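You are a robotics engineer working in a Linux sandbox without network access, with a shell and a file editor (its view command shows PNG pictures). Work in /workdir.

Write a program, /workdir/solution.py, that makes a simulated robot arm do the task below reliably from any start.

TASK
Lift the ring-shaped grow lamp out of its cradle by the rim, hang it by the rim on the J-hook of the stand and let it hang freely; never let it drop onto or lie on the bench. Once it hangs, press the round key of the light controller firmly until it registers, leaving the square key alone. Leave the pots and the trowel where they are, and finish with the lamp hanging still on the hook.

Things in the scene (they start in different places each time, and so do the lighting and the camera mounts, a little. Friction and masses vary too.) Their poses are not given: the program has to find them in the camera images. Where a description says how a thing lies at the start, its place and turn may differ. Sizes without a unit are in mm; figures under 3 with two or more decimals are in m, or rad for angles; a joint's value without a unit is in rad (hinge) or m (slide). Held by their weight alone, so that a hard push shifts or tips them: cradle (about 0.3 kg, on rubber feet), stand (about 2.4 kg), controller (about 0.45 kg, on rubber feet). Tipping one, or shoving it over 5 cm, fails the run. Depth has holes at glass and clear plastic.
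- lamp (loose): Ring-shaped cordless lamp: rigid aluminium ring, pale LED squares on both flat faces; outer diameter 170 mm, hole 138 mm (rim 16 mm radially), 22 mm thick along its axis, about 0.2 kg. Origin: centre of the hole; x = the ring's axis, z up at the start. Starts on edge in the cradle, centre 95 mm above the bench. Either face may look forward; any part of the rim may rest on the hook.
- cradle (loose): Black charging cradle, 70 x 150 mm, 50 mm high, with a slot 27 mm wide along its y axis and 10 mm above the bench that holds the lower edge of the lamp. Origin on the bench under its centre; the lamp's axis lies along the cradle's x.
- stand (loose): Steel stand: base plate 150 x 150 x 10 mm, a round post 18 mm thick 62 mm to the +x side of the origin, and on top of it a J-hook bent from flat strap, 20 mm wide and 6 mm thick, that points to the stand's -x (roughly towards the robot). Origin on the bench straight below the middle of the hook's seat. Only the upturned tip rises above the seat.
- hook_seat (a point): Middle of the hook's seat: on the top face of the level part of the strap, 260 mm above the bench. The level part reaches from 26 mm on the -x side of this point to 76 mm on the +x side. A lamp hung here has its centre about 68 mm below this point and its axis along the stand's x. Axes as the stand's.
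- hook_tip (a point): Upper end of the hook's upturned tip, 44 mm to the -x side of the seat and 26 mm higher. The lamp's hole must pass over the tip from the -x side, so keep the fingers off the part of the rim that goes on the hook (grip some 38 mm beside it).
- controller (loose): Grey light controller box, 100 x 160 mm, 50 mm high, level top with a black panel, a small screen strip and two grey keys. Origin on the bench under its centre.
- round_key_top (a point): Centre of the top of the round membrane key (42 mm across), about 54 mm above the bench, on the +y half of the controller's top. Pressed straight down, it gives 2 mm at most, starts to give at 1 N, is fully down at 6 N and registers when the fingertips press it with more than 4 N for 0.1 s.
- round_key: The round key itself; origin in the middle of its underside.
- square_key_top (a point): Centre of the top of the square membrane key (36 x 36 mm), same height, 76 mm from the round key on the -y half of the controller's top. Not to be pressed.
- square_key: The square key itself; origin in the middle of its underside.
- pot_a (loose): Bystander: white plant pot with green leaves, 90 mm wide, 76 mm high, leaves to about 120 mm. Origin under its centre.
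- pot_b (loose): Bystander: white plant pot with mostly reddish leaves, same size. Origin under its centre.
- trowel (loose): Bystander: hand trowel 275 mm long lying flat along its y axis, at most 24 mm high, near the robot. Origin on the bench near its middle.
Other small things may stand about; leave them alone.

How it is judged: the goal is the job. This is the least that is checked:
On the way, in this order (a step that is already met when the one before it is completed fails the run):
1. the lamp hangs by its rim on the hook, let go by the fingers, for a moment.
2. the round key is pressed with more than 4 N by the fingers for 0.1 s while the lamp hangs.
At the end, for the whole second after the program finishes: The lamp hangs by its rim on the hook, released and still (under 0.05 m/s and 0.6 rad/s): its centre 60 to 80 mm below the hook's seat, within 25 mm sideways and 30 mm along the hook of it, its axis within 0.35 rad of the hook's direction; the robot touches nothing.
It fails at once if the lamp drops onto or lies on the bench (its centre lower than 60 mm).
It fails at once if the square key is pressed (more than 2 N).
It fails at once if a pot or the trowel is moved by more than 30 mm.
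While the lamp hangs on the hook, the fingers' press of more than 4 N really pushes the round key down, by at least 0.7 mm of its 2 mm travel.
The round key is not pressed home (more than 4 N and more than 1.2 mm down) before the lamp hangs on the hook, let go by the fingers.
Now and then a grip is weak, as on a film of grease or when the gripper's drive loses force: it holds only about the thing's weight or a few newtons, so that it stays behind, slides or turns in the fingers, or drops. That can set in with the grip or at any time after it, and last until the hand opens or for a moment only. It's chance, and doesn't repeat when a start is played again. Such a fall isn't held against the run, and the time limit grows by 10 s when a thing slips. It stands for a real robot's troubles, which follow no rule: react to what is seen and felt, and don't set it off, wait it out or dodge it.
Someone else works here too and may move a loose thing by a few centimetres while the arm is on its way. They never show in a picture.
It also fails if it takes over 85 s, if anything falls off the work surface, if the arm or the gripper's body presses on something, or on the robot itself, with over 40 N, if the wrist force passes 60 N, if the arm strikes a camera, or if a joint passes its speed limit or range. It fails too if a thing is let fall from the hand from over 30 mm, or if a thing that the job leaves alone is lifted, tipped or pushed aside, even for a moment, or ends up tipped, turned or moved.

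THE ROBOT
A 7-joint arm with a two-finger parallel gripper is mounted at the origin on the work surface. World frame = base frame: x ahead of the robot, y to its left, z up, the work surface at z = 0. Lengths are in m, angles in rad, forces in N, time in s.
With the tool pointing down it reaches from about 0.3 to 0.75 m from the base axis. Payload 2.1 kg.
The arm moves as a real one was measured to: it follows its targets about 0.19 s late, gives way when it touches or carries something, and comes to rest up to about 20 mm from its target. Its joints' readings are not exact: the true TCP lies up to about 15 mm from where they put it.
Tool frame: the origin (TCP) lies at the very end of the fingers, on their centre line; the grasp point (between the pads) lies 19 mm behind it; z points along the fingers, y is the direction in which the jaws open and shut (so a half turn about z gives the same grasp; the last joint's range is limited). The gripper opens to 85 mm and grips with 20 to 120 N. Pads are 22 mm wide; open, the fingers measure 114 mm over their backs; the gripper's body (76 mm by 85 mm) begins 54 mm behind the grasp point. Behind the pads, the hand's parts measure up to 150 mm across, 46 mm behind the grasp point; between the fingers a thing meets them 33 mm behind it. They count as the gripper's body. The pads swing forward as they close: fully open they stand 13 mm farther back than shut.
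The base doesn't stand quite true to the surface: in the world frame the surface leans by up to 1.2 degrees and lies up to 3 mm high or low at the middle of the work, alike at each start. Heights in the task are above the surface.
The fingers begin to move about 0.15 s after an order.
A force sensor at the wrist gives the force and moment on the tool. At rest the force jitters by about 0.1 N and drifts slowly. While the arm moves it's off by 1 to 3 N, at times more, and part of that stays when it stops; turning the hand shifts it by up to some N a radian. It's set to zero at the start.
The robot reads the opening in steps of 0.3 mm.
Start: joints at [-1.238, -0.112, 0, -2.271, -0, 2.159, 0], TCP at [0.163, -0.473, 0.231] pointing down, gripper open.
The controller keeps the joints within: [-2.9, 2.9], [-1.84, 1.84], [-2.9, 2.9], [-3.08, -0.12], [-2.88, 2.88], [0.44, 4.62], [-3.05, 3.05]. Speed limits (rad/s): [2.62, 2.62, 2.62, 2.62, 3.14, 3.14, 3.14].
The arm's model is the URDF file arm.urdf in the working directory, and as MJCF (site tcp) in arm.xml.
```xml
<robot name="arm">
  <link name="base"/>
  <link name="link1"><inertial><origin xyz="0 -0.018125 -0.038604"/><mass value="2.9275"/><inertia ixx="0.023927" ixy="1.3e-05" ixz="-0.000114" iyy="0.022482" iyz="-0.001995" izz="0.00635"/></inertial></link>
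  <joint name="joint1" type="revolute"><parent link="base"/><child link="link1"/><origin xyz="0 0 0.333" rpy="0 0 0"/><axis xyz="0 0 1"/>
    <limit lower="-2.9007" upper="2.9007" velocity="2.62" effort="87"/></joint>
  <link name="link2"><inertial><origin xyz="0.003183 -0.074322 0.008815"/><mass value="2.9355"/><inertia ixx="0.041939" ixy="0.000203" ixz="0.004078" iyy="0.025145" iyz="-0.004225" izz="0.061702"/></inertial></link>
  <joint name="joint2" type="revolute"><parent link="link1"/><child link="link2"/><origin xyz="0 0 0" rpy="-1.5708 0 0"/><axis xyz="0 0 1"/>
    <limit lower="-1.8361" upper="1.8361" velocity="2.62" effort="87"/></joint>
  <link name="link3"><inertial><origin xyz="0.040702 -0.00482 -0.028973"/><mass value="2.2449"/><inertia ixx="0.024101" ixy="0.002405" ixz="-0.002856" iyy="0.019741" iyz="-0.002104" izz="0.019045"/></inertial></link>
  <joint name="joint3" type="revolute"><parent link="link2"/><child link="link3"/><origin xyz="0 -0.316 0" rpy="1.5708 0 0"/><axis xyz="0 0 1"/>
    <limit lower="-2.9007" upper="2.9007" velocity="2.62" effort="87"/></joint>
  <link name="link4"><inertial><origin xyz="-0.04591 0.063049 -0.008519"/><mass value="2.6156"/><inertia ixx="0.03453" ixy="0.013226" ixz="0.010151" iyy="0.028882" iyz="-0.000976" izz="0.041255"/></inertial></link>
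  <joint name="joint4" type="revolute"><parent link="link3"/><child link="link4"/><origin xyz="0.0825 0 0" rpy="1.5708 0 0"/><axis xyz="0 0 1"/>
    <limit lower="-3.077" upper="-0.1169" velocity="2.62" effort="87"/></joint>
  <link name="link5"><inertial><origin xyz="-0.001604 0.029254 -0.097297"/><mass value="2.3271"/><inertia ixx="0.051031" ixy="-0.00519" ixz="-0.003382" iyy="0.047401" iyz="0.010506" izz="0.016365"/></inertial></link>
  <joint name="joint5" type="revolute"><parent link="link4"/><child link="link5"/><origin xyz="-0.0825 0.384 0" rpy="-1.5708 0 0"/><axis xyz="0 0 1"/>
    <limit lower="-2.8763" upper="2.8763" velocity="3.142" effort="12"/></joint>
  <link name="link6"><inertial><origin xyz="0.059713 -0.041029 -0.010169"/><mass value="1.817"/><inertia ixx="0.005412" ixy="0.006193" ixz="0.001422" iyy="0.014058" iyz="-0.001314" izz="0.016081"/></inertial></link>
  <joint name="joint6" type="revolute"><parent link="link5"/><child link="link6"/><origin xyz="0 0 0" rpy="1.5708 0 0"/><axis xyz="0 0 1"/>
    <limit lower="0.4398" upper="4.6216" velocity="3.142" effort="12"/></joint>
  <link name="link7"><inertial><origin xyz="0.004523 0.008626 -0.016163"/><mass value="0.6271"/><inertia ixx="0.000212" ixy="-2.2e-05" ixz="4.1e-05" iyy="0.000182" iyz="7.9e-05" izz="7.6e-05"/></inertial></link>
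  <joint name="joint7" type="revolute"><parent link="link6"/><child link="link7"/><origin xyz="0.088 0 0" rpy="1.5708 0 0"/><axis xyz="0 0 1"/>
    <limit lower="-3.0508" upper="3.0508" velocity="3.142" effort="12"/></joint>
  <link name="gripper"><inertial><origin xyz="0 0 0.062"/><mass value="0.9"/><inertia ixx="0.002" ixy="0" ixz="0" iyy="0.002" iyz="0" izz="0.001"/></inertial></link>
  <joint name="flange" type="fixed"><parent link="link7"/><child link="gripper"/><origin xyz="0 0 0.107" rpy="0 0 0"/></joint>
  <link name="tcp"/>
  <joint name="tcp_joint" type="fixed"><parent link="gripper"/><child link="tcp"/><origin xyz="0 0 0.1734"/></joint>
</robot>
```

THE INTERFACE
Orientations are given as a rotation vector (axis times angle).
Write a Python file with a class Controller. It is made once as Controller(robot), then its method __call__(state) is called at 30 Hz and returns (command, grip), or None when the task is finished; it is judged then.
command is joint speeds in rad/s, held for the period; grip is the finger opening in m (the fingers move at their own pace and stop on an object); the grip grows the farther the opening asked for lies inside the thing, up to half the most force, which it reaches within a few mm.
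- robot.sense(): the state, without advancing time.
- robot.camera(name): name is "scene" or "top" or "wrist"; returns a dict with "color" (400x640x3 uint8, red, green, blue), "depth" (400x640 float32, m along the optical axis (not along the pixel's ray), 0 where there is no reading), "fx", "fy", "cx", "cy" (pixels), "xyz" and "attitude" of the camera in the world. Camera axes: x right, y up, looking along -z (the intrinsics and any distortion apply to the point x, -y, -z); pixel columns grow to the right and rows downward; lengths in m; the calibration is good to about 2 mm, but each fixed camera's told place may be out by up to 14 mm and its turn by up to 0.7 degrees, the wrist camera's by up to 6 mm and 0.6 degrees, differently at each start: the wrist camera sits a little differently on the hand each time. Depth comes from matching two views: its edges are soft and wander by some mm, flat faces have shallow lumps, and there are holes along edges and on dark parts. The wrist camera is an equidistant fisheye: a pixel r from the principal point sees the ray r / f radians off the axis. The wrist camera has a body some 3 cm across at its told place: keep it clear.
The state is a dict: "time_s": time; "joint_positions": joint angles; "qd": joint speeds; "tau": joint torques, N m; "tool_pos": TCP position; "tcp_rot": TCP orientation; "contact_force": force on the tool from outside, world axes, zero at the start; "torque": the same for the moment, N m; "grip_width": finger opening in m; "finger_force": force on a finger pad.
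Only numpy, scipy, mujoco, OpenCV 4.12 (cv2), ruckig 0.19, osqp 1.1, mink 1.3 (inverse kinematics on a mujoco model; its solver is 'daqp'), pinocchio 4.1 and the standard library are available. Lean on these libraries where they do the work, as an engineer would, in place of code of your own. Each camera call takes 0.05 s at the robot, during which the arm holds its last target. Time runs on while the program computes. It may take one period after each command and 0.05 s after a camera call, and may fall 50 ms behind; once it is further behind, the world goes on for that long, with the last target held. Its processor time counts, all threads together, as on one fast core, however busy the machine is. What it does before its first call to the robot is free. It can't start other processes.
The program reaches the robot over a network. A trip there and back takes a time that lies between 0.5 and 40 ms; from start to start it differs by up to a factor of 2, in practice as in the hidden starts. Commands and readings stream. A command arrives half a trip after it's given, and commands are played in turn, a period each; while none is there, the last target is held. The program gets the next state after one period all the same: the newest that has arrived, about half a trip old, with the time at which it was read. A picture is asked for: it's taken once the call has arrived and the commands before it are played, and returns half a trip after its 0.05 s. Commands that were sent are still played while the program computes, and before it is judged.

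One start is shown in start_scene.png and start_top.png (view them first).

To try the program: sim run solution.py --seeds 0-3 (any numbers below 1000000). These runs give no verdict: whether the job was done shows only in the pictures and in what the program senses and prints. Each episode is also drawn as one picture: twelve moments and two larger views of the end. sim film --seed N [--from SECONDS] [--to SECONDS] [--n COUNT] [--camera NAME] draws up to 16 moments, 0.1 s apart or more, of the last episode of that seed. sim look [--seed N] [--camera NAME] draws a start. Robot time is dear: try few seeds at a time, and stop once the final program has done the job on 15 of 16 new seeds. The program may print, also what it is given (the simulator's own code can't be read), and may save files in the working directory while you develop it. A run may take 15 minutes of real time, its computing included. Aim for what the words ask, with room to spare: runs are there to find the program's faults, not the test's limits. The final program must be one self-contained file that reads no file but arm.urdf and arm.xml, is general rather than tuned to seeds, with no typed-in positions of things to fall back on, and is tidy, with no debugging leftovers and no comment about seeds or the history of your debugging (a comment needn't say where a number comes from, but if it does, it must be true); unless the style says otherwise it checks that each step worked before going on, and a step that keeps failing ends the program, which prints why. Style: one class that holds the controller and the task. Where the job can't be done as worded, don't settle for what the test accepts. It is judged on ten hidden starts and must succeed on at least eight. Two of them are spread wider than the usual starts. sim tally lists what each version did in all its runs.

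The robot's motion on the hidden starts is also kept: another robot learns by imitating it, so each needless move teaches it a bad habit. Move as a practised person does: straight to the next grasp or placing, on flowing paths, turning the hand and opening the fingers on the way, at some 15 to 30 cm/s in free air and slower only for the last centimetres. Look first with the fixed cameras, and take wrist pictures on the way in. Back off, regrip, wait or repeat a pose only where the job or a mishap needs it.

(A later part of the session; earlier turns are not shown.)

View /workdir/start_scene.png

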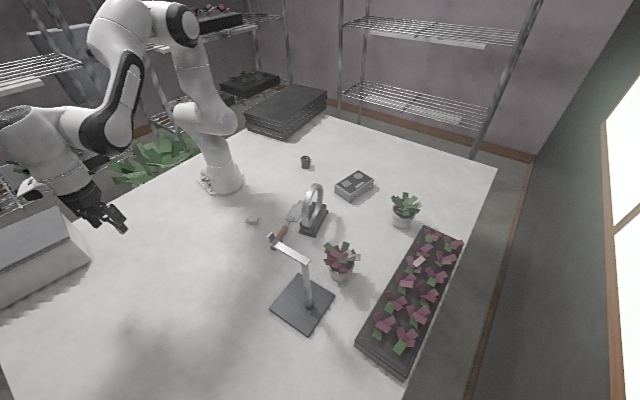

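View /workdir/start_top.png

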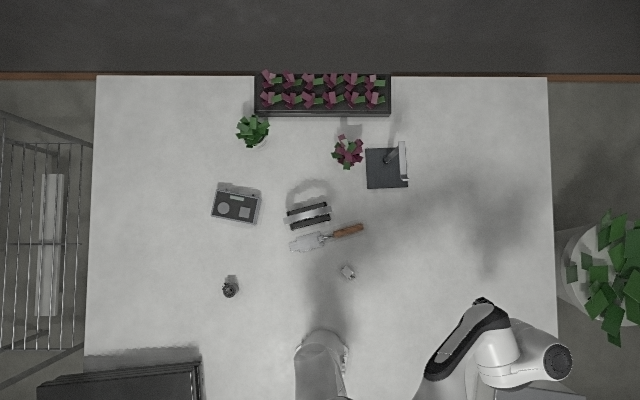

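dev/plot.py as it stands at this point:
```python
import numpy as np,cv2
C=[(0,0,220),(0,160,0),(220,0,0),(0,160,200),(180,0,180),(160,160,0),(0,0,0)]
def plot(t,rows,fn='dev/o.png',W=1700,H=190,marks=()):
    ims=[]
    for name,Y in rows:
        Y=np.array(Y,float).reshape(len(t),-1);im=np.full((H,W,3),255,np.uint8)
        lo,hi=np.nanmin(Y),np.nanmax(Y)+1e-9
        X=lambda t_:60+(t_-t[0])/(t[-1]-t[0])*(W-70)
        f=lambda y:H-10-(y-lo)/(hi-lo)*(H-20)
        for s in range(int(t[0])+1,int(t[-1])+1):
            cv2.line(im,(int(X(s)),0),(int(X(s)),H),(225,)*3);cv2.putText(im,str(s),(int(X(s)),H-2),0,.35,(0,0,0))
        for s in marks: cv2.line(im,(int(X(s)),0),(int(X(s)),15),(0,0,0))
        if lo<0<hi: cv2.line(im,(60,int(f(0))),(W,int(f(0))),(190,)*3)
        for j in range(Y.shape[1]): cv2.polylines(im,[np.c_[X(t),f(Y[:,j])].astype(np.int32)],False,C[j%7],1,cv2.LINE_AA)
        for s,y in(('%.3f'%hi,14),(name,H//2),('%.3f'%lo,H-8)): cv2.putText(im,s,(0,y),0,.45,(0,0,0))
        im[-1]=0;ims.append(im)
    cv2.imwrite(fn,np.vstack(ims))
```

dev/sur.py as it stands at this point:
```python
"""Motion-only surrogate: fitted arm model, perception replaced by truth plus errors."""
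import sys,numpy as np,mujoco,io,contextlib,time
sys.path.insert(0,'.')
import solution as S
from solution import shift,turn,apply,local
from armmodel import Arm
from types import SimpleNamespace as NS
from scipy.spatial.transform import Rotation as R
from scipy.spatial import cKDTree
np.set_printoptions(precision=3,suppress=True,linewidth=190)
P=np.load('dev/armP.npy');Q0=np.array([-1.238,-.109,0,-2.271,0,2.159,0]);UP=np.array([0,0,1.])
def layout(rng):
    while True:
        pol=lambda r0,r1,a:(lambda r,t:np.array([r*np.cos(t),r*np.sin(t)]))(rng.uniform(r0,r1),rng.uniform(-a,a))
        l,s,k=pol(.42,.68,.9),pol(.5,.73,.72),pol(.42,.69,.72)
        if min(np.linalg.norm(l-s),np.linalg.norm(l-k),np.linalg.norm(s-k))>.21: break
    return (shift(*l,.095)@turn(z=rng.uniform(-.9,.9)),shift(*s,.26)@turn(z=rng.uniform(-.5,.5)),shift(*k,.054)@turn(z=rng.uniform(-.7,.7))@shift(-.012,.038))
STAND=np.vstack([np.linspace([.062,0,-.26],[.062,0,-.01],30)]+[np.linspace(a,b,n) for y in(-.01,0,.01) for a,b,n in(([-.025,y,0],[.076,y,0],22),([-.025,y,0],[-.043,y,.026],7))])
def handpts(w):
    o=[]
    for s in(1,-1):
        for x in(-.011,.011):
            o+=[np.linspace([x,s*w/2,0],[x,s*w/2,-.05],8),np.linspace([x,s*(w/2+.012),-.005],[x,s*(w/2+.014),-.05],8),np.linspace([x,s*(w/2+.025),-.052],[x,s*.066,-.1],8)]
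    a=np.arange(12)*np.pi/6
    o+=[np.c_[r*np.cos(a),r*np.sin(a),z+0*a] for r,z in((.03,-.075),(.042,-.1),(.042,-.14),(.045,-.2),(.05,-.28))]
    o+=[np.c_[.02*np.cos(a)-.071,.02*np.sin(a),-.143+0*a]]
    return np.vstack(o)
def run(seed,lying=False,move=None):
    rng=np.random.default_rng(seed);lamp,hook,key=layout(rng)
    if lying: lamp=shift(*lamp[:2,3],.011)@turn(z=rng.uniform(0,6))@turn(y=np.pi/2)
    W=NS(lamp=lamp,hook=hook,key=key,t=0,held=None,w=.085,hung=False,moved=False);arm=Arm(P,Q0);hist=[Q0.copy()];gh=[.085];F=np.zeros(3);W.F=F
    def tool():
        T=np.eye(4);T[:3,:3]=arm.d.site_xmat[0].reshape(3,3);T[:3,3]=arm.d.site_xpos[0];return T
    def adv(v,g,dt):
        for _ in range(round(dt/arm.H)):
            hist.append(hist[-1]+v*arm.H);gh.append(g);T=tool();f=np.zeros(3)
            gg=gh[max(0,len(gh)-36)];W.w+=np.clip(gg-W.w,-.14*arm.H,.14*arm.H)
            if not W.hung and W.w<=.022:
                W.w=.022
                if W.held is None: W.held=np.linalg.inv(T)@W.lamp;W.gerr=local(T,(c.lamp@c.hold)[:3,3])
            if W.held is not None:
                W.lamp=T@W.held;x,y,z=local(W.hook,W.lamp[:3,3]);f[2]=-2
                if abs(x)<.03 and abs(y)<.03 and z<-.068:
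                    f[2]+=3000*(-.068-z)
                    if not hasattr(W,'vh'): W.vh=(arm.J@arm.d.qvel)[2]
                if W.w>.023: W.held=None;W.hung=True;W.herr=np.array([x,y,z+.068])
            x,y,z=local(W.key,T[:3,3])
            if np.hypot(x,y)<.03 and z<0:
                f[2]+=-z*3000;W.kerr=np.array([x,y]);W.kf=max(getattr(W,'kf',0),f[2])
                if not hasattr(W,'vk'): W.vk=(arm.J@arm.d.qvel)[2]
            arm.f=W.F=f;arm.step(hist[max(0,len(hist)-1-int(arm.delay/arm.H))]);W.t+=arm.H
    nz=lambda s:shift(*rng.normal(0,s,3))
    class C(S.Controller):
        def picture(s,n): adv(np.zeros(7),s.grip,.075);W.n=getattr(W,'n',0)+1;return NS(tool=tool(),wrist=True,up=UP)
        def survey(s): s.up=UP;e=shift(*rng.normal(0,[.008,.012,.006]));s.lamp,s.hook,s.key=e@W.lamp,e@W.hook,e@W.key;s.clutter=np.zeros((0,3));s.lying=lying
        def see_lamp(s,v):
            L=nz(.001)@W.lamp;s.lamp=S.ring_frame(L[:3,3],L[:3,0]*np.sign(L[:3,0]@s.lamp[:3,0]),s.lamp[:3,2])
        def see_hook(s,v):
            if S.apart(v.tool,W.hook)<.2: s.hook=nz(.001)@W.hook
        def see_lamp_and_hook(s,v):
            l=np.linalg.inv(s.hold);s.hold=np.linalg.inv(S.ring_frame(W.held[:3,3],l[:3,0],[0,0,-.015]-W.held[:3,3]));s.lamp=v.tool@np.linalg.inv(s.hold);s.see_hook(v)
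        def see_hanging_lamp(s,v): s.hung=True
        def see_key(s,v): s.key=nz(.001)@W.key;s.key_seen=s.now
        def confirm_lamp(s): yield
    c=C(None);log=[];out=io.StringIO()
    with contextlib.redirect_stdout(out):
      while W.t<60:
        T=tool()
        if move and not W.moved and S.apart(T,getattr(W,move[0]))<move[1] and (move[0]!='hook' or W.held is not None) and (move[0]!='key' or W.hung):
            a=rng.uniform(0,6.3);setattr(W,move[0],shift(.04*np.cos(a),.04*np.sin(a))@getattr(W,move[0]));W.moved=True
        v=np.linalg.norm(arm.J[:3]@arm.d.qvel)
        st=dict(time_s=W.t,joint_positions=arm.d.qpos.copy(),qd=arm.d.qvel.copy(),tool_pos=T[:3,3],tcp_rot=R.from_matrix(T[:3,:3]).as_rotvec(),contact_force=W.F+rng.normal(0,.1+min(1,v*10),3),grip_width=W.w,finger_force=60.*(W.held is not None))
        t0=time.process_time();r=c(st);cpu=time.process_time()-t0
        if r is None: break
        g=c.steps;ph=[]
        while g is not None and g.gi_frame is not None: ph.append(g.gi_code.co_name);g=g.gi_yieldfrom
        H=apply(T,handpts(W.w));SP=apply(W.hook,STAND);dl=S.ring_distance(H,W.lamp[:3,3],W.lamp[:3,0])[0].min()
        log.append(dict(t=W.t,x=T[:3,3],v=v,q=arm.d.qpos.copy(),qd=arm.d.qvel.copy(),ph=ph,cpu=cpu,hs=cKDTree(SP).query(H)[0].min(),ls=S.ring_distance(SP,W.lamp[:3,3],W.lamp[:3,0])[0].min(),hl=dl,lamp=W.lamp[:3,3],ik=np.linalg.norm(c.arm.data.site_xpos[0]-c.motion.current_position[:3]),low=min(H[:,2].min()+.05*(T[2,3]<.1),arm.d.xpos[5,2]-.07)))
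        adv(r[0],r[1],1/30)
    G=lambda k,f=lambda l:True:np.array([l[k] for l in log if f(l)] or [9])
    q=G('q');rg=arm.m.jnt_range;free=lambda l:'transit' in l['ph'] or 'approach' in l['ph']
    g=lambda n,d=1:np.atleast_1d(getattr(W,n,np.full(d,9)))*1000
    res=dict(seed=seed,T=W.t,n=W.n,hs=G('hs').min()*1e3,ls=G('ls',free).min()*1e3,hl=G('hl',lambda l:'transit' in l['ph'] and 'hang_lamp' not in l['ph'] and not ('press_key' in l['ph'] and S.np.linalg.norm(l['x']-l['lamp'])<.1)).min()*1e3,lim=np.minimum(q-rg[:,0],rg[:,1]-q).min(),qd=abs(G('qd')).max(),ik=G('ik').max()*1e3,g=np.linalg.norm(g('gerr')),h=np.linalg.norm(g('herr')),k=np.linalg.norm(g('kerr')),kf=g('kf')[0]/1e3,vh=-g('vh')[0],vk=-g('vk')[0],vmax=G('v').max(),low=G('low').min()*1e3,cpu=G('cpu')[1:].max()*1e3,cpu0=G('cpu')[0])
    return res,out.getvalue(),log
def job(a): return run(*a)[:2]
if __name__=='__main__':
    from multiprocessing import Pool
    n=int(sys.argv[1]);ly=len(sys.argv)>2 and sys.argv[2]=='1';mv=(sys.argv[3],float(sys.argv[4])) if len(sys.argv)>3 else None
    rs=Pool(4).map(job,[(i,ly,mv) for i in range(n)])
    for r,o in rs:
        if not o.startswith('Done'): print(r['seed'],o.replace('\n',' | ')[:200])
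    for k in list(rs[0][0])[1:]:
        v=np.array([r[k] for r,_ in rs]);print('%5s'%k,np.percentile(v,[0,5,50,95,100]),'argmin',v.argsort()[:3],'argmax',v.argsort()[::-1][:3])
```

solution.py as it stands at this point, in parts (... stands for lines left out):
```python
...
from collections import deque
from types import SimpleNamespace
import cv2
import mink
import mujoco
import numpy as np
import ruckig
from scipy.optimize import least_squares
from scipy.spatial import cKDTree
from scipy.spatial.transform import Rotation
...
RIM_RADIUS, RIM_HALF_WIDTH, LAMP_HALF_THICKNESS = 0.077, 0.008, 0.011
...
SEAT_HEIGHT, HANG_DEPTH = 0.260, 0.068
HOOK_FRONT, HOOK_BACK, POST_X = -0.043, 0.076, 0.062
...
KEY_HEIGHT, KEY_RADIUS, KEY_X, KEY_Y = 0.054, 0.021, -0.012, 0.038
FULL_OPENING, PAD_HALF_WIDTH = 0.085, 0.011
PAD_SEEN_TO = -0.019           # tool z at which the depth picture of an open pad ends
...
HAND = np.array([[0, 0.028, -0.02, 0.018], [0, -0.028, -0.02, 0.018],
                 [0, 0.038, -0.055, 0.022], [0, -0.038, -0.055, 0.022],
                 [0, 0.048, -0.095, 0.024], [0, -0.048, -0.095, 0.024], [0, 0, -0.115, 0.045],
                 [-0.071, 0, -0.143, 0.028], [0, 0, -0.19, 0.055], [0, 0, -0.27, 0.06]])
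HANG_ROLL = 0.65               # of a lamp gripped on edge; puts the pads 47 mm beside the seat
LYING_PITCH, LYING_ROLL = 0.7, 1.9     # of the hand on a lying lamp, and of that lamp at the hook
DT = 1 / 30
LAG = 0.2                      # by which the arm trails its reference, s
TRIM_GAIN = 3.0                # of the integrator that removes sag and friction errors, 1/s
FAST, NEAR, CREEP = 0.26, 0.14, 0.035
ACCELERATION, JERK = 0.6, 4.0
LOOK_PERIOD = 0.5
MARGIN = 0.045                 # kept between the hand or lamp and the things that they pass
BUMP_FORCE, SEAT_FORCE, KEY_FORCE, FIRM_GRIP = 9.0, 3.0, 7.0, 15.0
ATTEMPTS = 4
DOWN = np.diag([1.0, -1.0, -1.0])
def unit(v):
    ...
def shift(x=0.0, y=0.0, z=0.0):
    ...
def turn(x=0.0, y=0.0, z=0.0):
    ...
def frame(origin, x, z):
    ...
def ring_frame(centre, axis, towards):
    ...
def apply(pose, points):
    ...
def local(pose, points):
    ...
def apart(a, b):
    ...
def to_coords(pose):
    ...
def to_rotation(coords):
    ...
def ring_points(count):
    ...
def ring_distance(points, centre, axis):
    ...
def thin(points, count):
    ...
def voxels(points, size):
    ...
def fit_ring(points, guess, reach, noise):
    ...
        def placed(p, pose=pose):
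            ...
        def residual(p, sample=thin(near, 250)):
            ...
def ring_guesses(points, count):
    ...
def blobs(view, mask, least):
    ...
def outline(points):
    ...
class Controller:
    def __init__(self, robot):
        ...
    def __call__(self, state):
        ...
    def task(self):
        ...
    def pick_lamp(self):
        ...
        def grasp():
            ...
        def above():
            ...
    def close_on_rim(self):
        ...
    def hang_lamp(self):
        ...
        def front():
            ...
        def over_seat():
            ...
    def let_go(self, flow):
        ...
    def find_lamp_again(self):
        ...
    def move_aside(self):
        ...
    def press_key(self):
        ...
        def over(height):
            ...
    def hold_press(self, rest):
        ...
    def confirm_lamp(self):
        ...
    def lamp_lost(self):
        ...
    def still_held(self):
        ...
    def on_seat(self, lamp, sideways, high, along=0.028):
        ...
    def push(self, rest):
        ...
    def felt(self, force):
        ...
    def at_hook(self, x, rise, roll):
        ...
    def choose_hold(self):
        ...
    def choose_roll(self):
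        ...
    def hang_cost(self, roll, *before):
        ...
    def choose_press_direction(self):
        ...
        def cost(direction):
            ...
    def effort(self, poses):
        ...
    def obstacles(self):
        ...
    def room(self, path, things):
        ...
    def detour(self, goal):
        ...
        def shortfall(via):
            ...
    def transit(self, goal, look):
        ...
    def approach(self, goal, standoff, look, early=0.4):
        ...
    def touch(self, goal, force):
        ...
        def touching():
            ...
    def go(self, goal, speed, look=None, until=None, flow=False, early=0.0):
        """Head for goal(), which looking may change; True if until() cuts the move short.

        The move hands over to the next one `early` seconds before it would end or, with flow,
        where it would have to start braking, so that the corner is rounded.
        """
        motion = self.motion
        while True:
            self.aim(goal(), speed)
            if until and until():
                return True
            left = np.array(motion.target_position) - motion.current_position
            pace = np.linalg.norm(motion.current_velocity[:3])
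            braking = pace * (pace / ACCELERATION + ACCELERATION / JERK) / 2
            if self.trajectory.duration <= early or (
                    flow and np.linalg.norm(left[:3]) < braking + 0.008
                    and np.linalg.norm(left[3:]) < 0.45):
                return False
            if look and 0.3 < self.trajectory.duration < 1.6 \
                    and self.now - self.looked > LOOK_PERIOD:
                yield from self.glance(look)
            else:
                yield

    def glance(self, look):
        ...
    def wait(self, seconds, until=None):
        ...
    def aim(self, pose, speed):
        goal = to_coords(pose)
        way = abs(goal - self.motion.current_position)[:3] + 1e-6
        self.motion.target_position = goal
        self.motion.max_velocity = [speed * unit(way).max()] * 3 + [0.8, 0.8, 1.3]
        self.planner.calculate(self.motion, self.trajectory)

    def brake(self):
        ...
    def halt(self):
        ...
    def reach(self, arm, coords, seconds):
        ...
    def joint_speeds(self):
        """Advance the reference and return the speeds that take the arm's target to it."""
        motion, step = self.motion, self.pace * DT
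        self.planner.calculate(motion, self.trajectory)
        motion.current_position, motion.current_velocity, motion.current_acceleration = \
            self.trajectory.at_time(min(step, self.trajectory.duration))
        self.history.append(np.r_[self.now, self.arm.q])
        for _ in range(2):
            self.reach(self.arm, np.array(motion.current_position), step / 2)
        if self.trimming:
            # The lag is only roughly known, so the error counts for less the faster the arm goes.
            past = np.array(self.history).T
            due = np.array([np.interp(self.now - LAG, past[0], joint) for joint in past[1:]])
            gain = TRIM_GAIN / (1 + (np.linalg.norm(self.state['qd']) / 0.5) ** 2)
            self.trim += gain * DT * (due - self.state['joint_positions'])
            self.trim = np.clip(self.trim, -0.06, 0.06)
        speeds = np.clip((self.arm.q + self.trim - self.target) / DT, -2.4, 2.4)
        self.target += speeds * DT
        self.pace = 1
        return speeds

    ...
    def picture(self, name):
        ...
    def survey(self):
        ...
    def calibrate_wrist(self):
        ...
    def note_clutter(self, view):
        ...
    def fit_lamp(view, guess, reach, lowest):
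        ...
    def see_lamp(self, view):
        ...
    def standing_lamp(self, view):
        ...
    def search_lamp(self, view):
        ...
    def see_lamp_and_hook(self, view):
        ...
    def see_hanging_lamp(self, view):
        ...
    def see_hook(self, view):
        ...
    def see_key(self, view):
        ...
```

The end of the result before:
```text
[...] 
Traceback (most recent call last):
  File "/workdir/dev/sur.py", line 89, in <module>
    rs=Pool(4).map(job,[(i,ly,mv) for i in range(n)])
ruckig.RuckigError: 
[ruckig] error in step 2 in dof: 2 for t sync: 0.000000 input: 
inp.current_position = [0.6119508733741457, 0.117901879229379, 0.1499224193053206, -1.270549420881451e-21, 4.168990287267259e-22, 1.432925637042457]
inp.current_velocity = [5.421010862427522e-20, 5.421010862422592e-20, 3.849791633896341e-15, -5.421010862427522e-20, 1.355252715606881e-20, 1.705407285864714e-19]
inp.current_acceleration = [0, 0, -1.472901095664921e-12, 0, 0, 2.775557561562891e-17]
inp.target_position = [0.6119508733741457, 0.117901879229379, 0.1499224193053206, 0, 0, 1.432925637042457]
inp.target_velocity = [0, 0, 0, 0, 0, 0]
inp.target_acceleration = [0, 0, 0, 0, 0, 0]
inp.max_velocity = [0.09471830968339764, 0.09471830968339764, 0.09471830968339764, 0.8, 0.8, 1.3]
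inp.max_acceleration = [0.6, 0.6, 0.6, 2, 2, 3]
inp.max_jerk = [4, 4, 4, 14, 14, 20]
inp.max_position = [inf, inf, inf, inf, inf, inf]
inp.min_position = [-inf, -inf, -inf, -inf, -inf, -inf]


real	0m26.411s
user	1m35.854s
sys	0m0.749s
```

```bash
cd /workdir; python - <<'E'
s=open('solution.py').read()
s=s.replace("""        self.planner.calculate(self.motion, self.trajectory)

    def brake""","""        self.plan()

    def plan(self):
        \"\"\"Plan the reference to its goal; the axes arrive together unless round-off forbids.\"\"\"
        try:
            self.motion.synchronization = ruckig.Synchronization.Time
            self.planner.calculate(self.motion, self.trajectory)
        except ruckig.RuckigError:
            self.motion.synchronization = ruckig.Synchronization.No
            self.planner.calculate(self.motion, self.trajectory)

    def brake""")
s=s.replace("""        self.planner.calculate(motion, self.trajectory)
        motion.current_position, motion.current_velocity, motion.current_acceleration = \\
            self.trajectory.at_time(min(step, self.trajectory.duration))""","""        self.plan()
        motion.current_position, motion.current_velocity, motion.current_acceleration = \\
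            np.round(self.trajectory.at_time(min(step, self.trajectory.duration)), 9)""")
s=s.replace("if self.trajectory.duration <= early or (","if self.trajectory.duration < early + DT or (")
open('solution.py','w').write(s)
E
cat > dev/surplot.py <<'E'
from sur import *
from plot import plot
import cv2
ly=sys.argv[1]=='1';ims=[]
for sd in map(int,sys.argv[2:]):
    r,o,log=run(sd,ly);G=lambda k:np.array([l[k] for l in log]);t=G('t');x=G('x');print({k:round(float(v),2) for k,v in r.items()},o)
    plot(t,[('v',G('v'))],W=900,H=300,marks=[b['t'] for a,b in zip(log,log[1:]) if [p for p in a['ph'] if p not in('glance',)]!=[p for p in b['ph'] if p not in('glance',)]]);a=cv2.imread('dev/o.png');b=np.full((300,900,3),255,np.uint8)
    l,h,k=layout(np.random.default_rng(sd))
    for pts,col in((x,(0,0,255)),(apply(h,STAND),(0,0,0)),(apply(l,S.ring_points(40)),(255,0,0)),(k[None,:3,3],(0,160,0))):
        for p in pts:
            cv2.circle(b,(int(225-p[1]*400),int(340-p[0]*400)),1,col,-1);cv2.circle(b,(int(675-p[1]*400),int(290-p[2]*600)),1,col,-1)
    ims.append(np.hstack([a,b]))
cv2.imwrite('dev/o.png',np.vstack(ims))
E
export OMP_NUM_THREADS=1; time python dev/sur.py 120; python dev/surplot.py 0 0 1 2 3 4 5
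```

View /workdir/dev/o.png

```text
87 The lamp is not on the seat; placing it again. | Done: the round key was pressed and the lamp hangs still on the hook. | 
    T [12.958 13.914 15.425 17.877 22.45 ] argmin [15 70 80] argmax [108  75  49]
    n [14.   14.95 15.5  18.   19.  ] argmin [ 2 60 50] argmax [ 97 104   7]
   hs [ 1.02   3.91  10.627 15.602 17.727] argmin [12 41 95] argmax [59 26 60]
   ls [-2.713 -2.234 -1.675 -1.088 -0.802] argmin [22 15 59] argmax [46 31 77]
   hl [14.212 16.724 19.177 22.146 24.45 ] argmin [25 95 26] argmax [38 70 88]
  lim [0.08  0.147 0.421 0.741 0.806] argmin [ 17   6 108] argmax [23  0 56]
   qd [0.803 0.879 1.094 1.609 1.841] argmin [ 59  50 100] argmax [13 86 61]
   ik [0.001 0.003 0.016 0.233 2.118] argmin [  1 100  99] argmax [108   6  17]
    g [2.118 2.702 4.337 5.344 6.044] argmin [31 61 64] argmax [23 80 78]
    h [1.503 1.84  3.802 6.31  7.706] argmin [35 97  8] argmax [100  39  15]
    k [ 4.383  5.711  8.949 12.555 14.144] argmin [41 88 32] argmax [114  70  12]
   kf [ 7.506  8.192  9.05  10.297 12.024] argmin [ 18 117 107] argmax [57 12 25]
   vh [22.165 34.372 49.361 64.284 70.818] argmin [ 87 108   4] argmax [27 55 96]
   vk [13.848 24.163 35.082 45.425 47.345] argmin [60 10 26] argmax [98 99 85]
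 vmax [0.267 0.281 0.293 0.312 0.33 ] argmin [32  0 83] argmax [ 7 38 67]
  low [ 99.666  99.915 100.735 101.166 101.339] argmin [89 46 98] argmax [117  95 107]
  cpu [ 4.959  5.318  9.152 22.023 26.916] argmin [ 99 100 118] argmax [ 97  95 112]
 cpu0 [0.012 0.013 0.014 0.027 0.029] argmin [101  99 100] argmax [55 48 59]
{'seed': 0.0, 'T': 13.99, 'n': 15.0, 'hs': 12.15, 'ls': -1.78, 'hl': 21.08, 'lim': 0.81, 'qd': 1.31, 'ik': 0.08, 'g': 4.34, 'h': 5.57, 'k': 5.79, 'kf': 8.44, 'vh': 51.06, 'vk': 45.41, 'vmax': 0.27, 'low': 101.18, 'cpu': 5.58, 'cpu0': 0.02} Done: the round key was pressed and the lamp hangs still on the hook.

{'seed': 1.0, 'T': 16.72, 'n': 15.0, 'hs': 11.42, 'ls': -1.28, 'hl': 17.74, 'lim': 0.47, 'qd': 0.88, 'ik': 0.0, 'g': 3.94, 'h': 1.94, 'k': 7.28, 'kf': 8.2, 'vh': 52.2, 'vk': 37.11, 'vmax': 0.3, 'low': 100.9, 'cpu': 5.03, 'cpu0': 0.02} Done: the round key was pressed and the lamp hangs still on the hook.

{'seed': 2.0, 'T': 14.48, 'n': 14.0, 'hs': 9.21, 'ls': -1.62, 'hl': 18.5, 'lim': 0.66, 'qd': 0.97, 'ik': 0.0, 'g': 4.38, 'h': 3.02, 'k': 8.19, 'kf': 8.64, 'vh': 62.46, 'vk': 44.75, 'vmax': 0.3, 'low': 100.2, 'cpu': 5.13, 'cpu0': 0.01} Done: the round key was pressed and the lamp hangs still on the hook.

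{'seed': 3.0, 'T': 14.36, 'n': 15.0, 'hs': 7.34, 'ls': -1.69, 'hl': 19.34, 'lim': 0.55, 'qd': 1.19, 'ik': 0.06, 'g': 4.35, 'h': 3.46, 'k': 7.67, 'kf': 8.55, 'vh': 57.26, 'vk': 37.29, 'vmax': 0.29, 'low': 100.22, 'cpu': 5.02, 'cpu0': 0.01} Done: the round key was pressed and the lamp hangs still on the hook.

{'seed': 4.0, 'T': 15.56, 'n': 15.0, 'hs': 5.04, 'ls': -1.05, 'hl': 18.34, 'lim': 0.39, 'qd': 1.09, 'ik': 0.01, 'g': 4.25, 'h': 2.67, 'k': 6.95, 'kf': 9.35, 'vh': 33.32, 'vk': 28.42, 'vmax': 0.28, 'low': 100.67, 'cpu': 7.73, 'cpu0': 0.02} Done: the round key was pressed and the lamp hangs still on the hook.

{'seed': 5.0, 'T': 14.99, 'n': 15.0, 'hs': 15.29, 'ls': -1.96, 'hl': 21.34, 'lim': 0.4, 'qd': 1.07, 'ik': 0.05, 'g': 3.73, 'h': 4.79, 'k': 6.38, 'kf': 9.24, 'vh': 58.96, 'vk': 25.69, 'vmax': 0.28, 'low': 100.77, 'cpu': 5.44, 'cpu0': 0.01} Done: the round key was pressed and the lamp hangs still on the hook.


real	0m27.979s
user	1m39.261s
sys	0m0.615s
```

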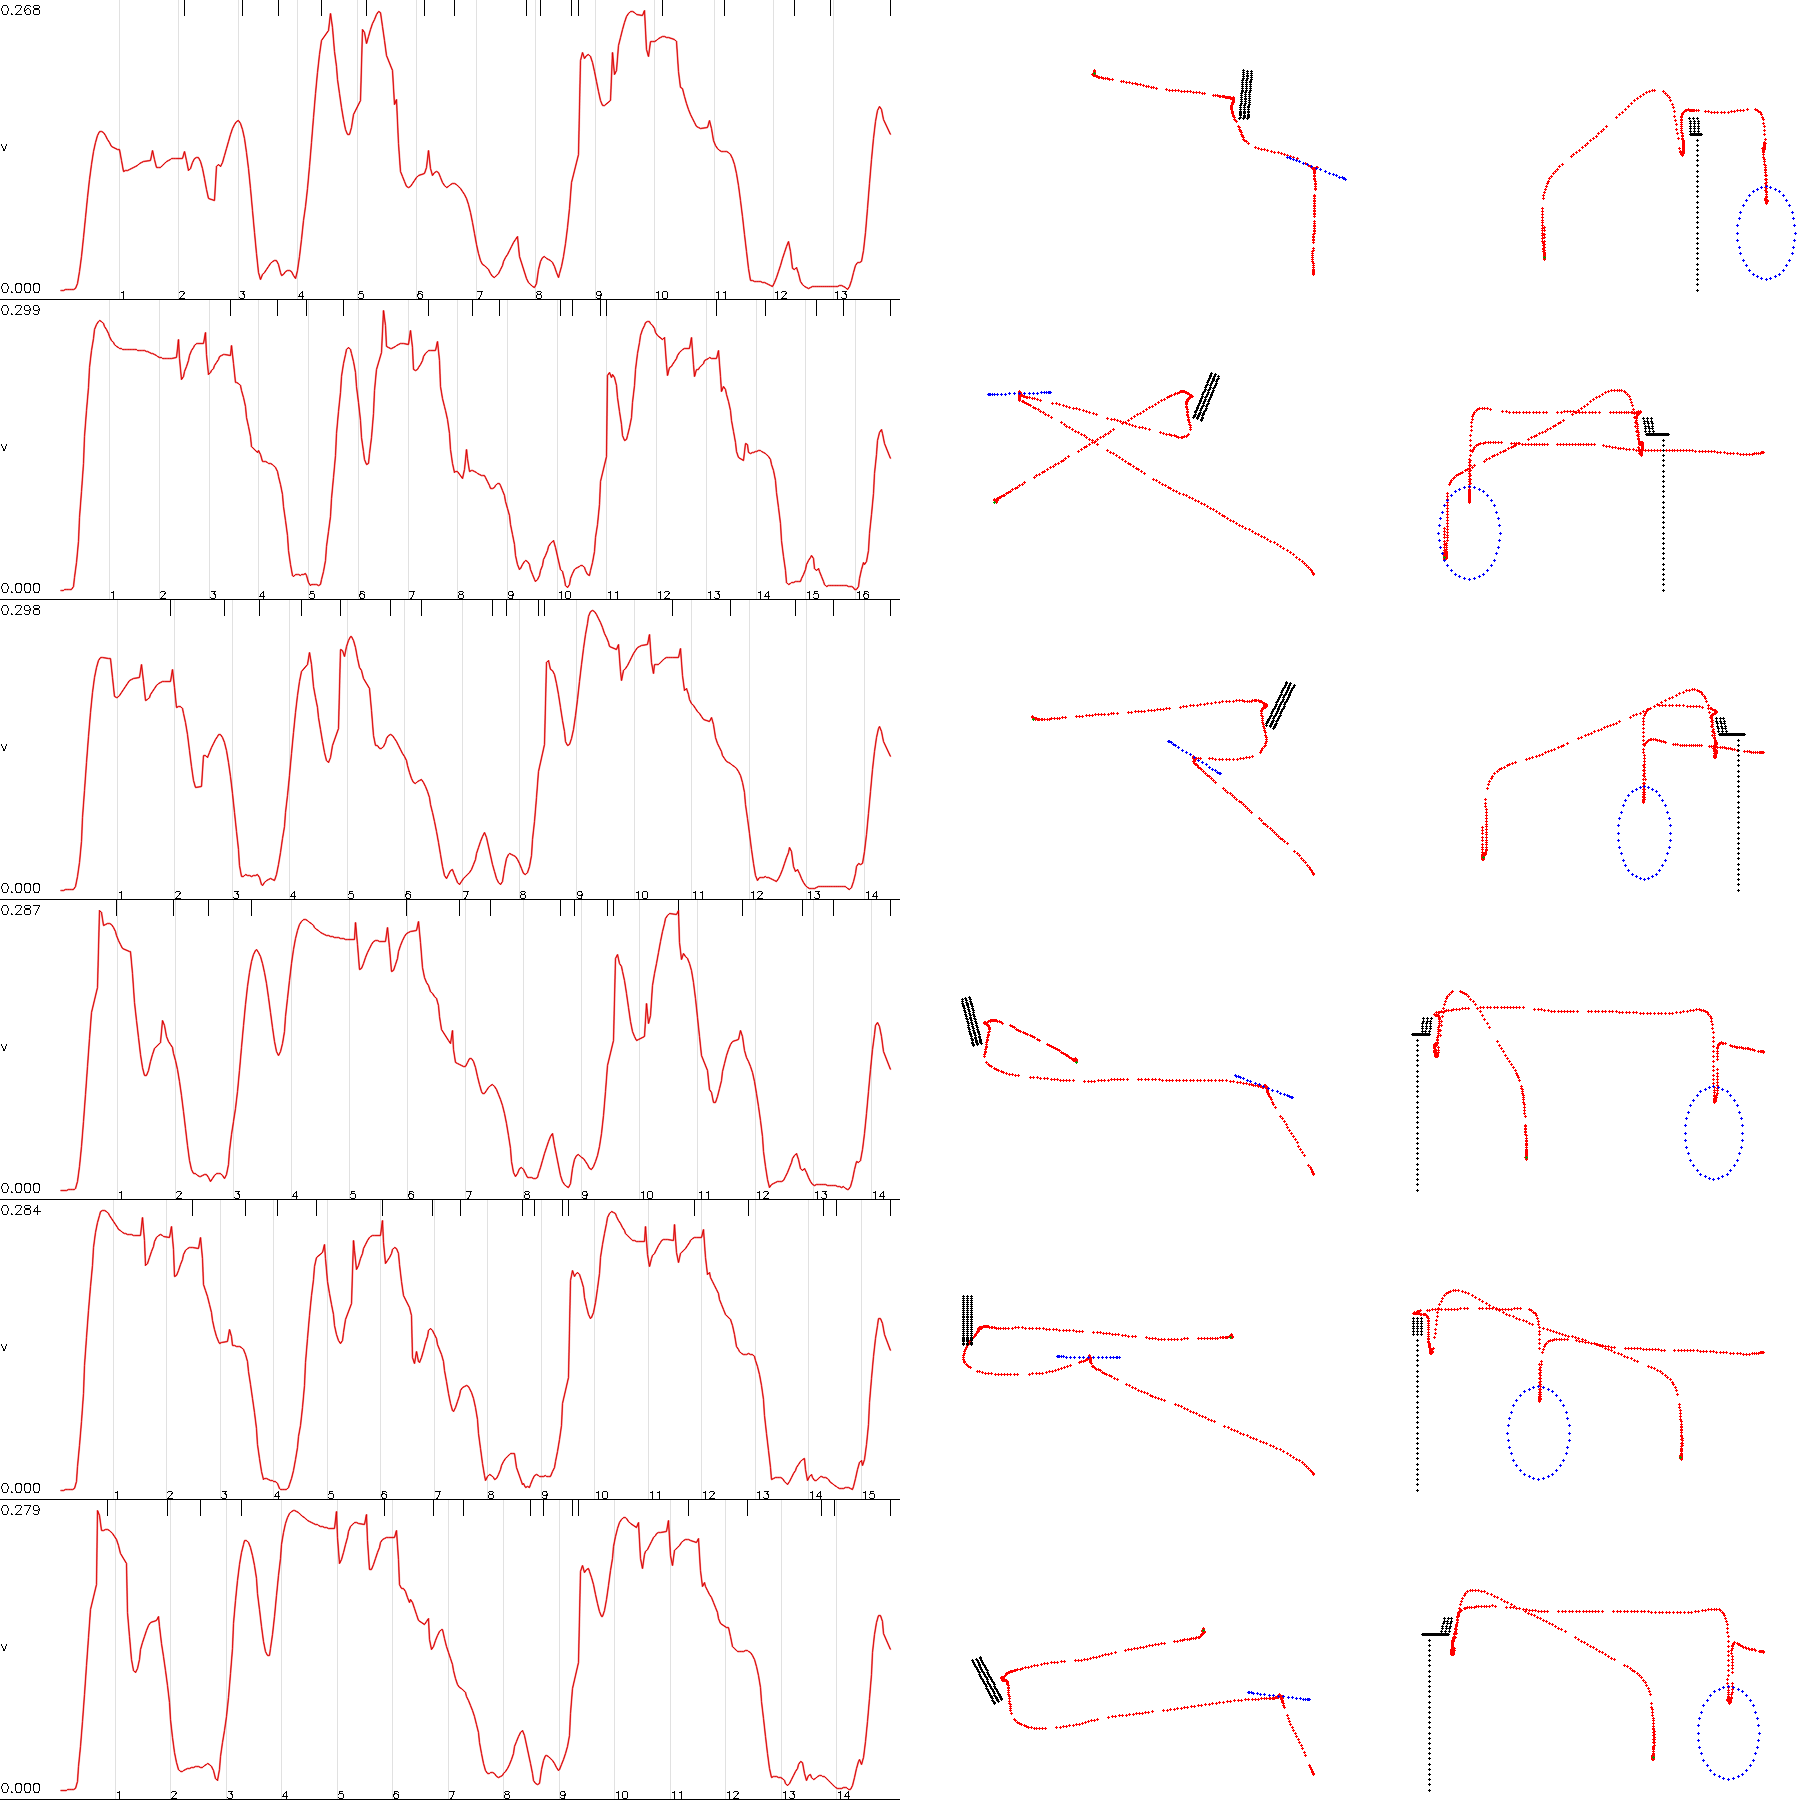

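```bash
cd /workdir; python - <<'E'
s=open('dev/sur.py').read()
s=s.replace("free=lambda l:'transit' in l['ph'] or 'approach' in l['ph']","free=lambda l:('transit' in l['ph'] or 'approach' in l['ph']) and 'press_key' not in l['ph']")
s=s.replace("W.kerr=np.array([x,y]);","W.kerr=getattr(W,'kerr',np.array([x,y]));")
s=s.replace("vmax=G('v')","stall=(G('v',lambda l:'touch' in l['ph'])<.012).sum()/30,vmax=G('v')")
s=s.replace("lamp=W.lamp[:3,3],","lamp=W.lamp[:3,3],rel=local(W.hook,W.lamp[:3,3]),tilt=np.arccos(-T[2,2]),")
open('dev/sur.py','w').write(s)
E
cat > dev/s2.py <<'E'
from sur import *
for sd in map(int,sys.argv[2:]):
    r,o,log=run(sd,sys.argv[1]=='1')
    for k in('hs','hl','ls','low'):
        l=min([l for l in log if k!='ls' or ('touch' not in l['ph'] and 'hang_lamp' in l['ph'] and ('transit' in l['ph'] or 'approach' in l['ph']))],key=lambda l:l[k]);print(sd,k,round(l[k]*1e3,1),round(l['t'],2),l['ph'],l['rel'],round(l['tilt'],2))
E
export OMP_NUM_THREADS=1; python dev/s2.py 0 12 41 95 4 | grep -E "hs|ls"
```

```text
12 hs 1.0 7.64 ['task', 'hang_lamp', 'go'] [-0.036  0.022 -0.016] 0.44
12 ls 12.2 7.51 ['task', 'hang_lamp', 'approach', 'go'] [-0.055  0.028 -0.016] 0.36
41 hs 2.3 7.44 ['task', 'hang_lamp', 'go'] [-0.046  0.024 -0.018] 0.33
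41 ls 11.6 7.33 ['task', 'hang_lamp', 'approach', 'go', 'glance'] [-0.063  0.028 -0.019] 0.31
95 hs 2.3 9.04 ['task', 'hang_lamp', 'approach', 'go'] [-0.059 -0.018 -0.02 ] 0.32
95 ls 15.3 9.04 ['task', 'hang_lamp', 'approach', 'go'] [-0.059 -0.018 -0.02 ] 0.32
4 hs 5.0 6.97 ['task', 'hang_lamp', 'go'] [-0.054  0.02  -0.016] 0.31
4 ls 17.3 6.93 ['task', 'hang_lamp', 'approach', 'go'] [-0.059  0.021 -0.016] 0.28
```

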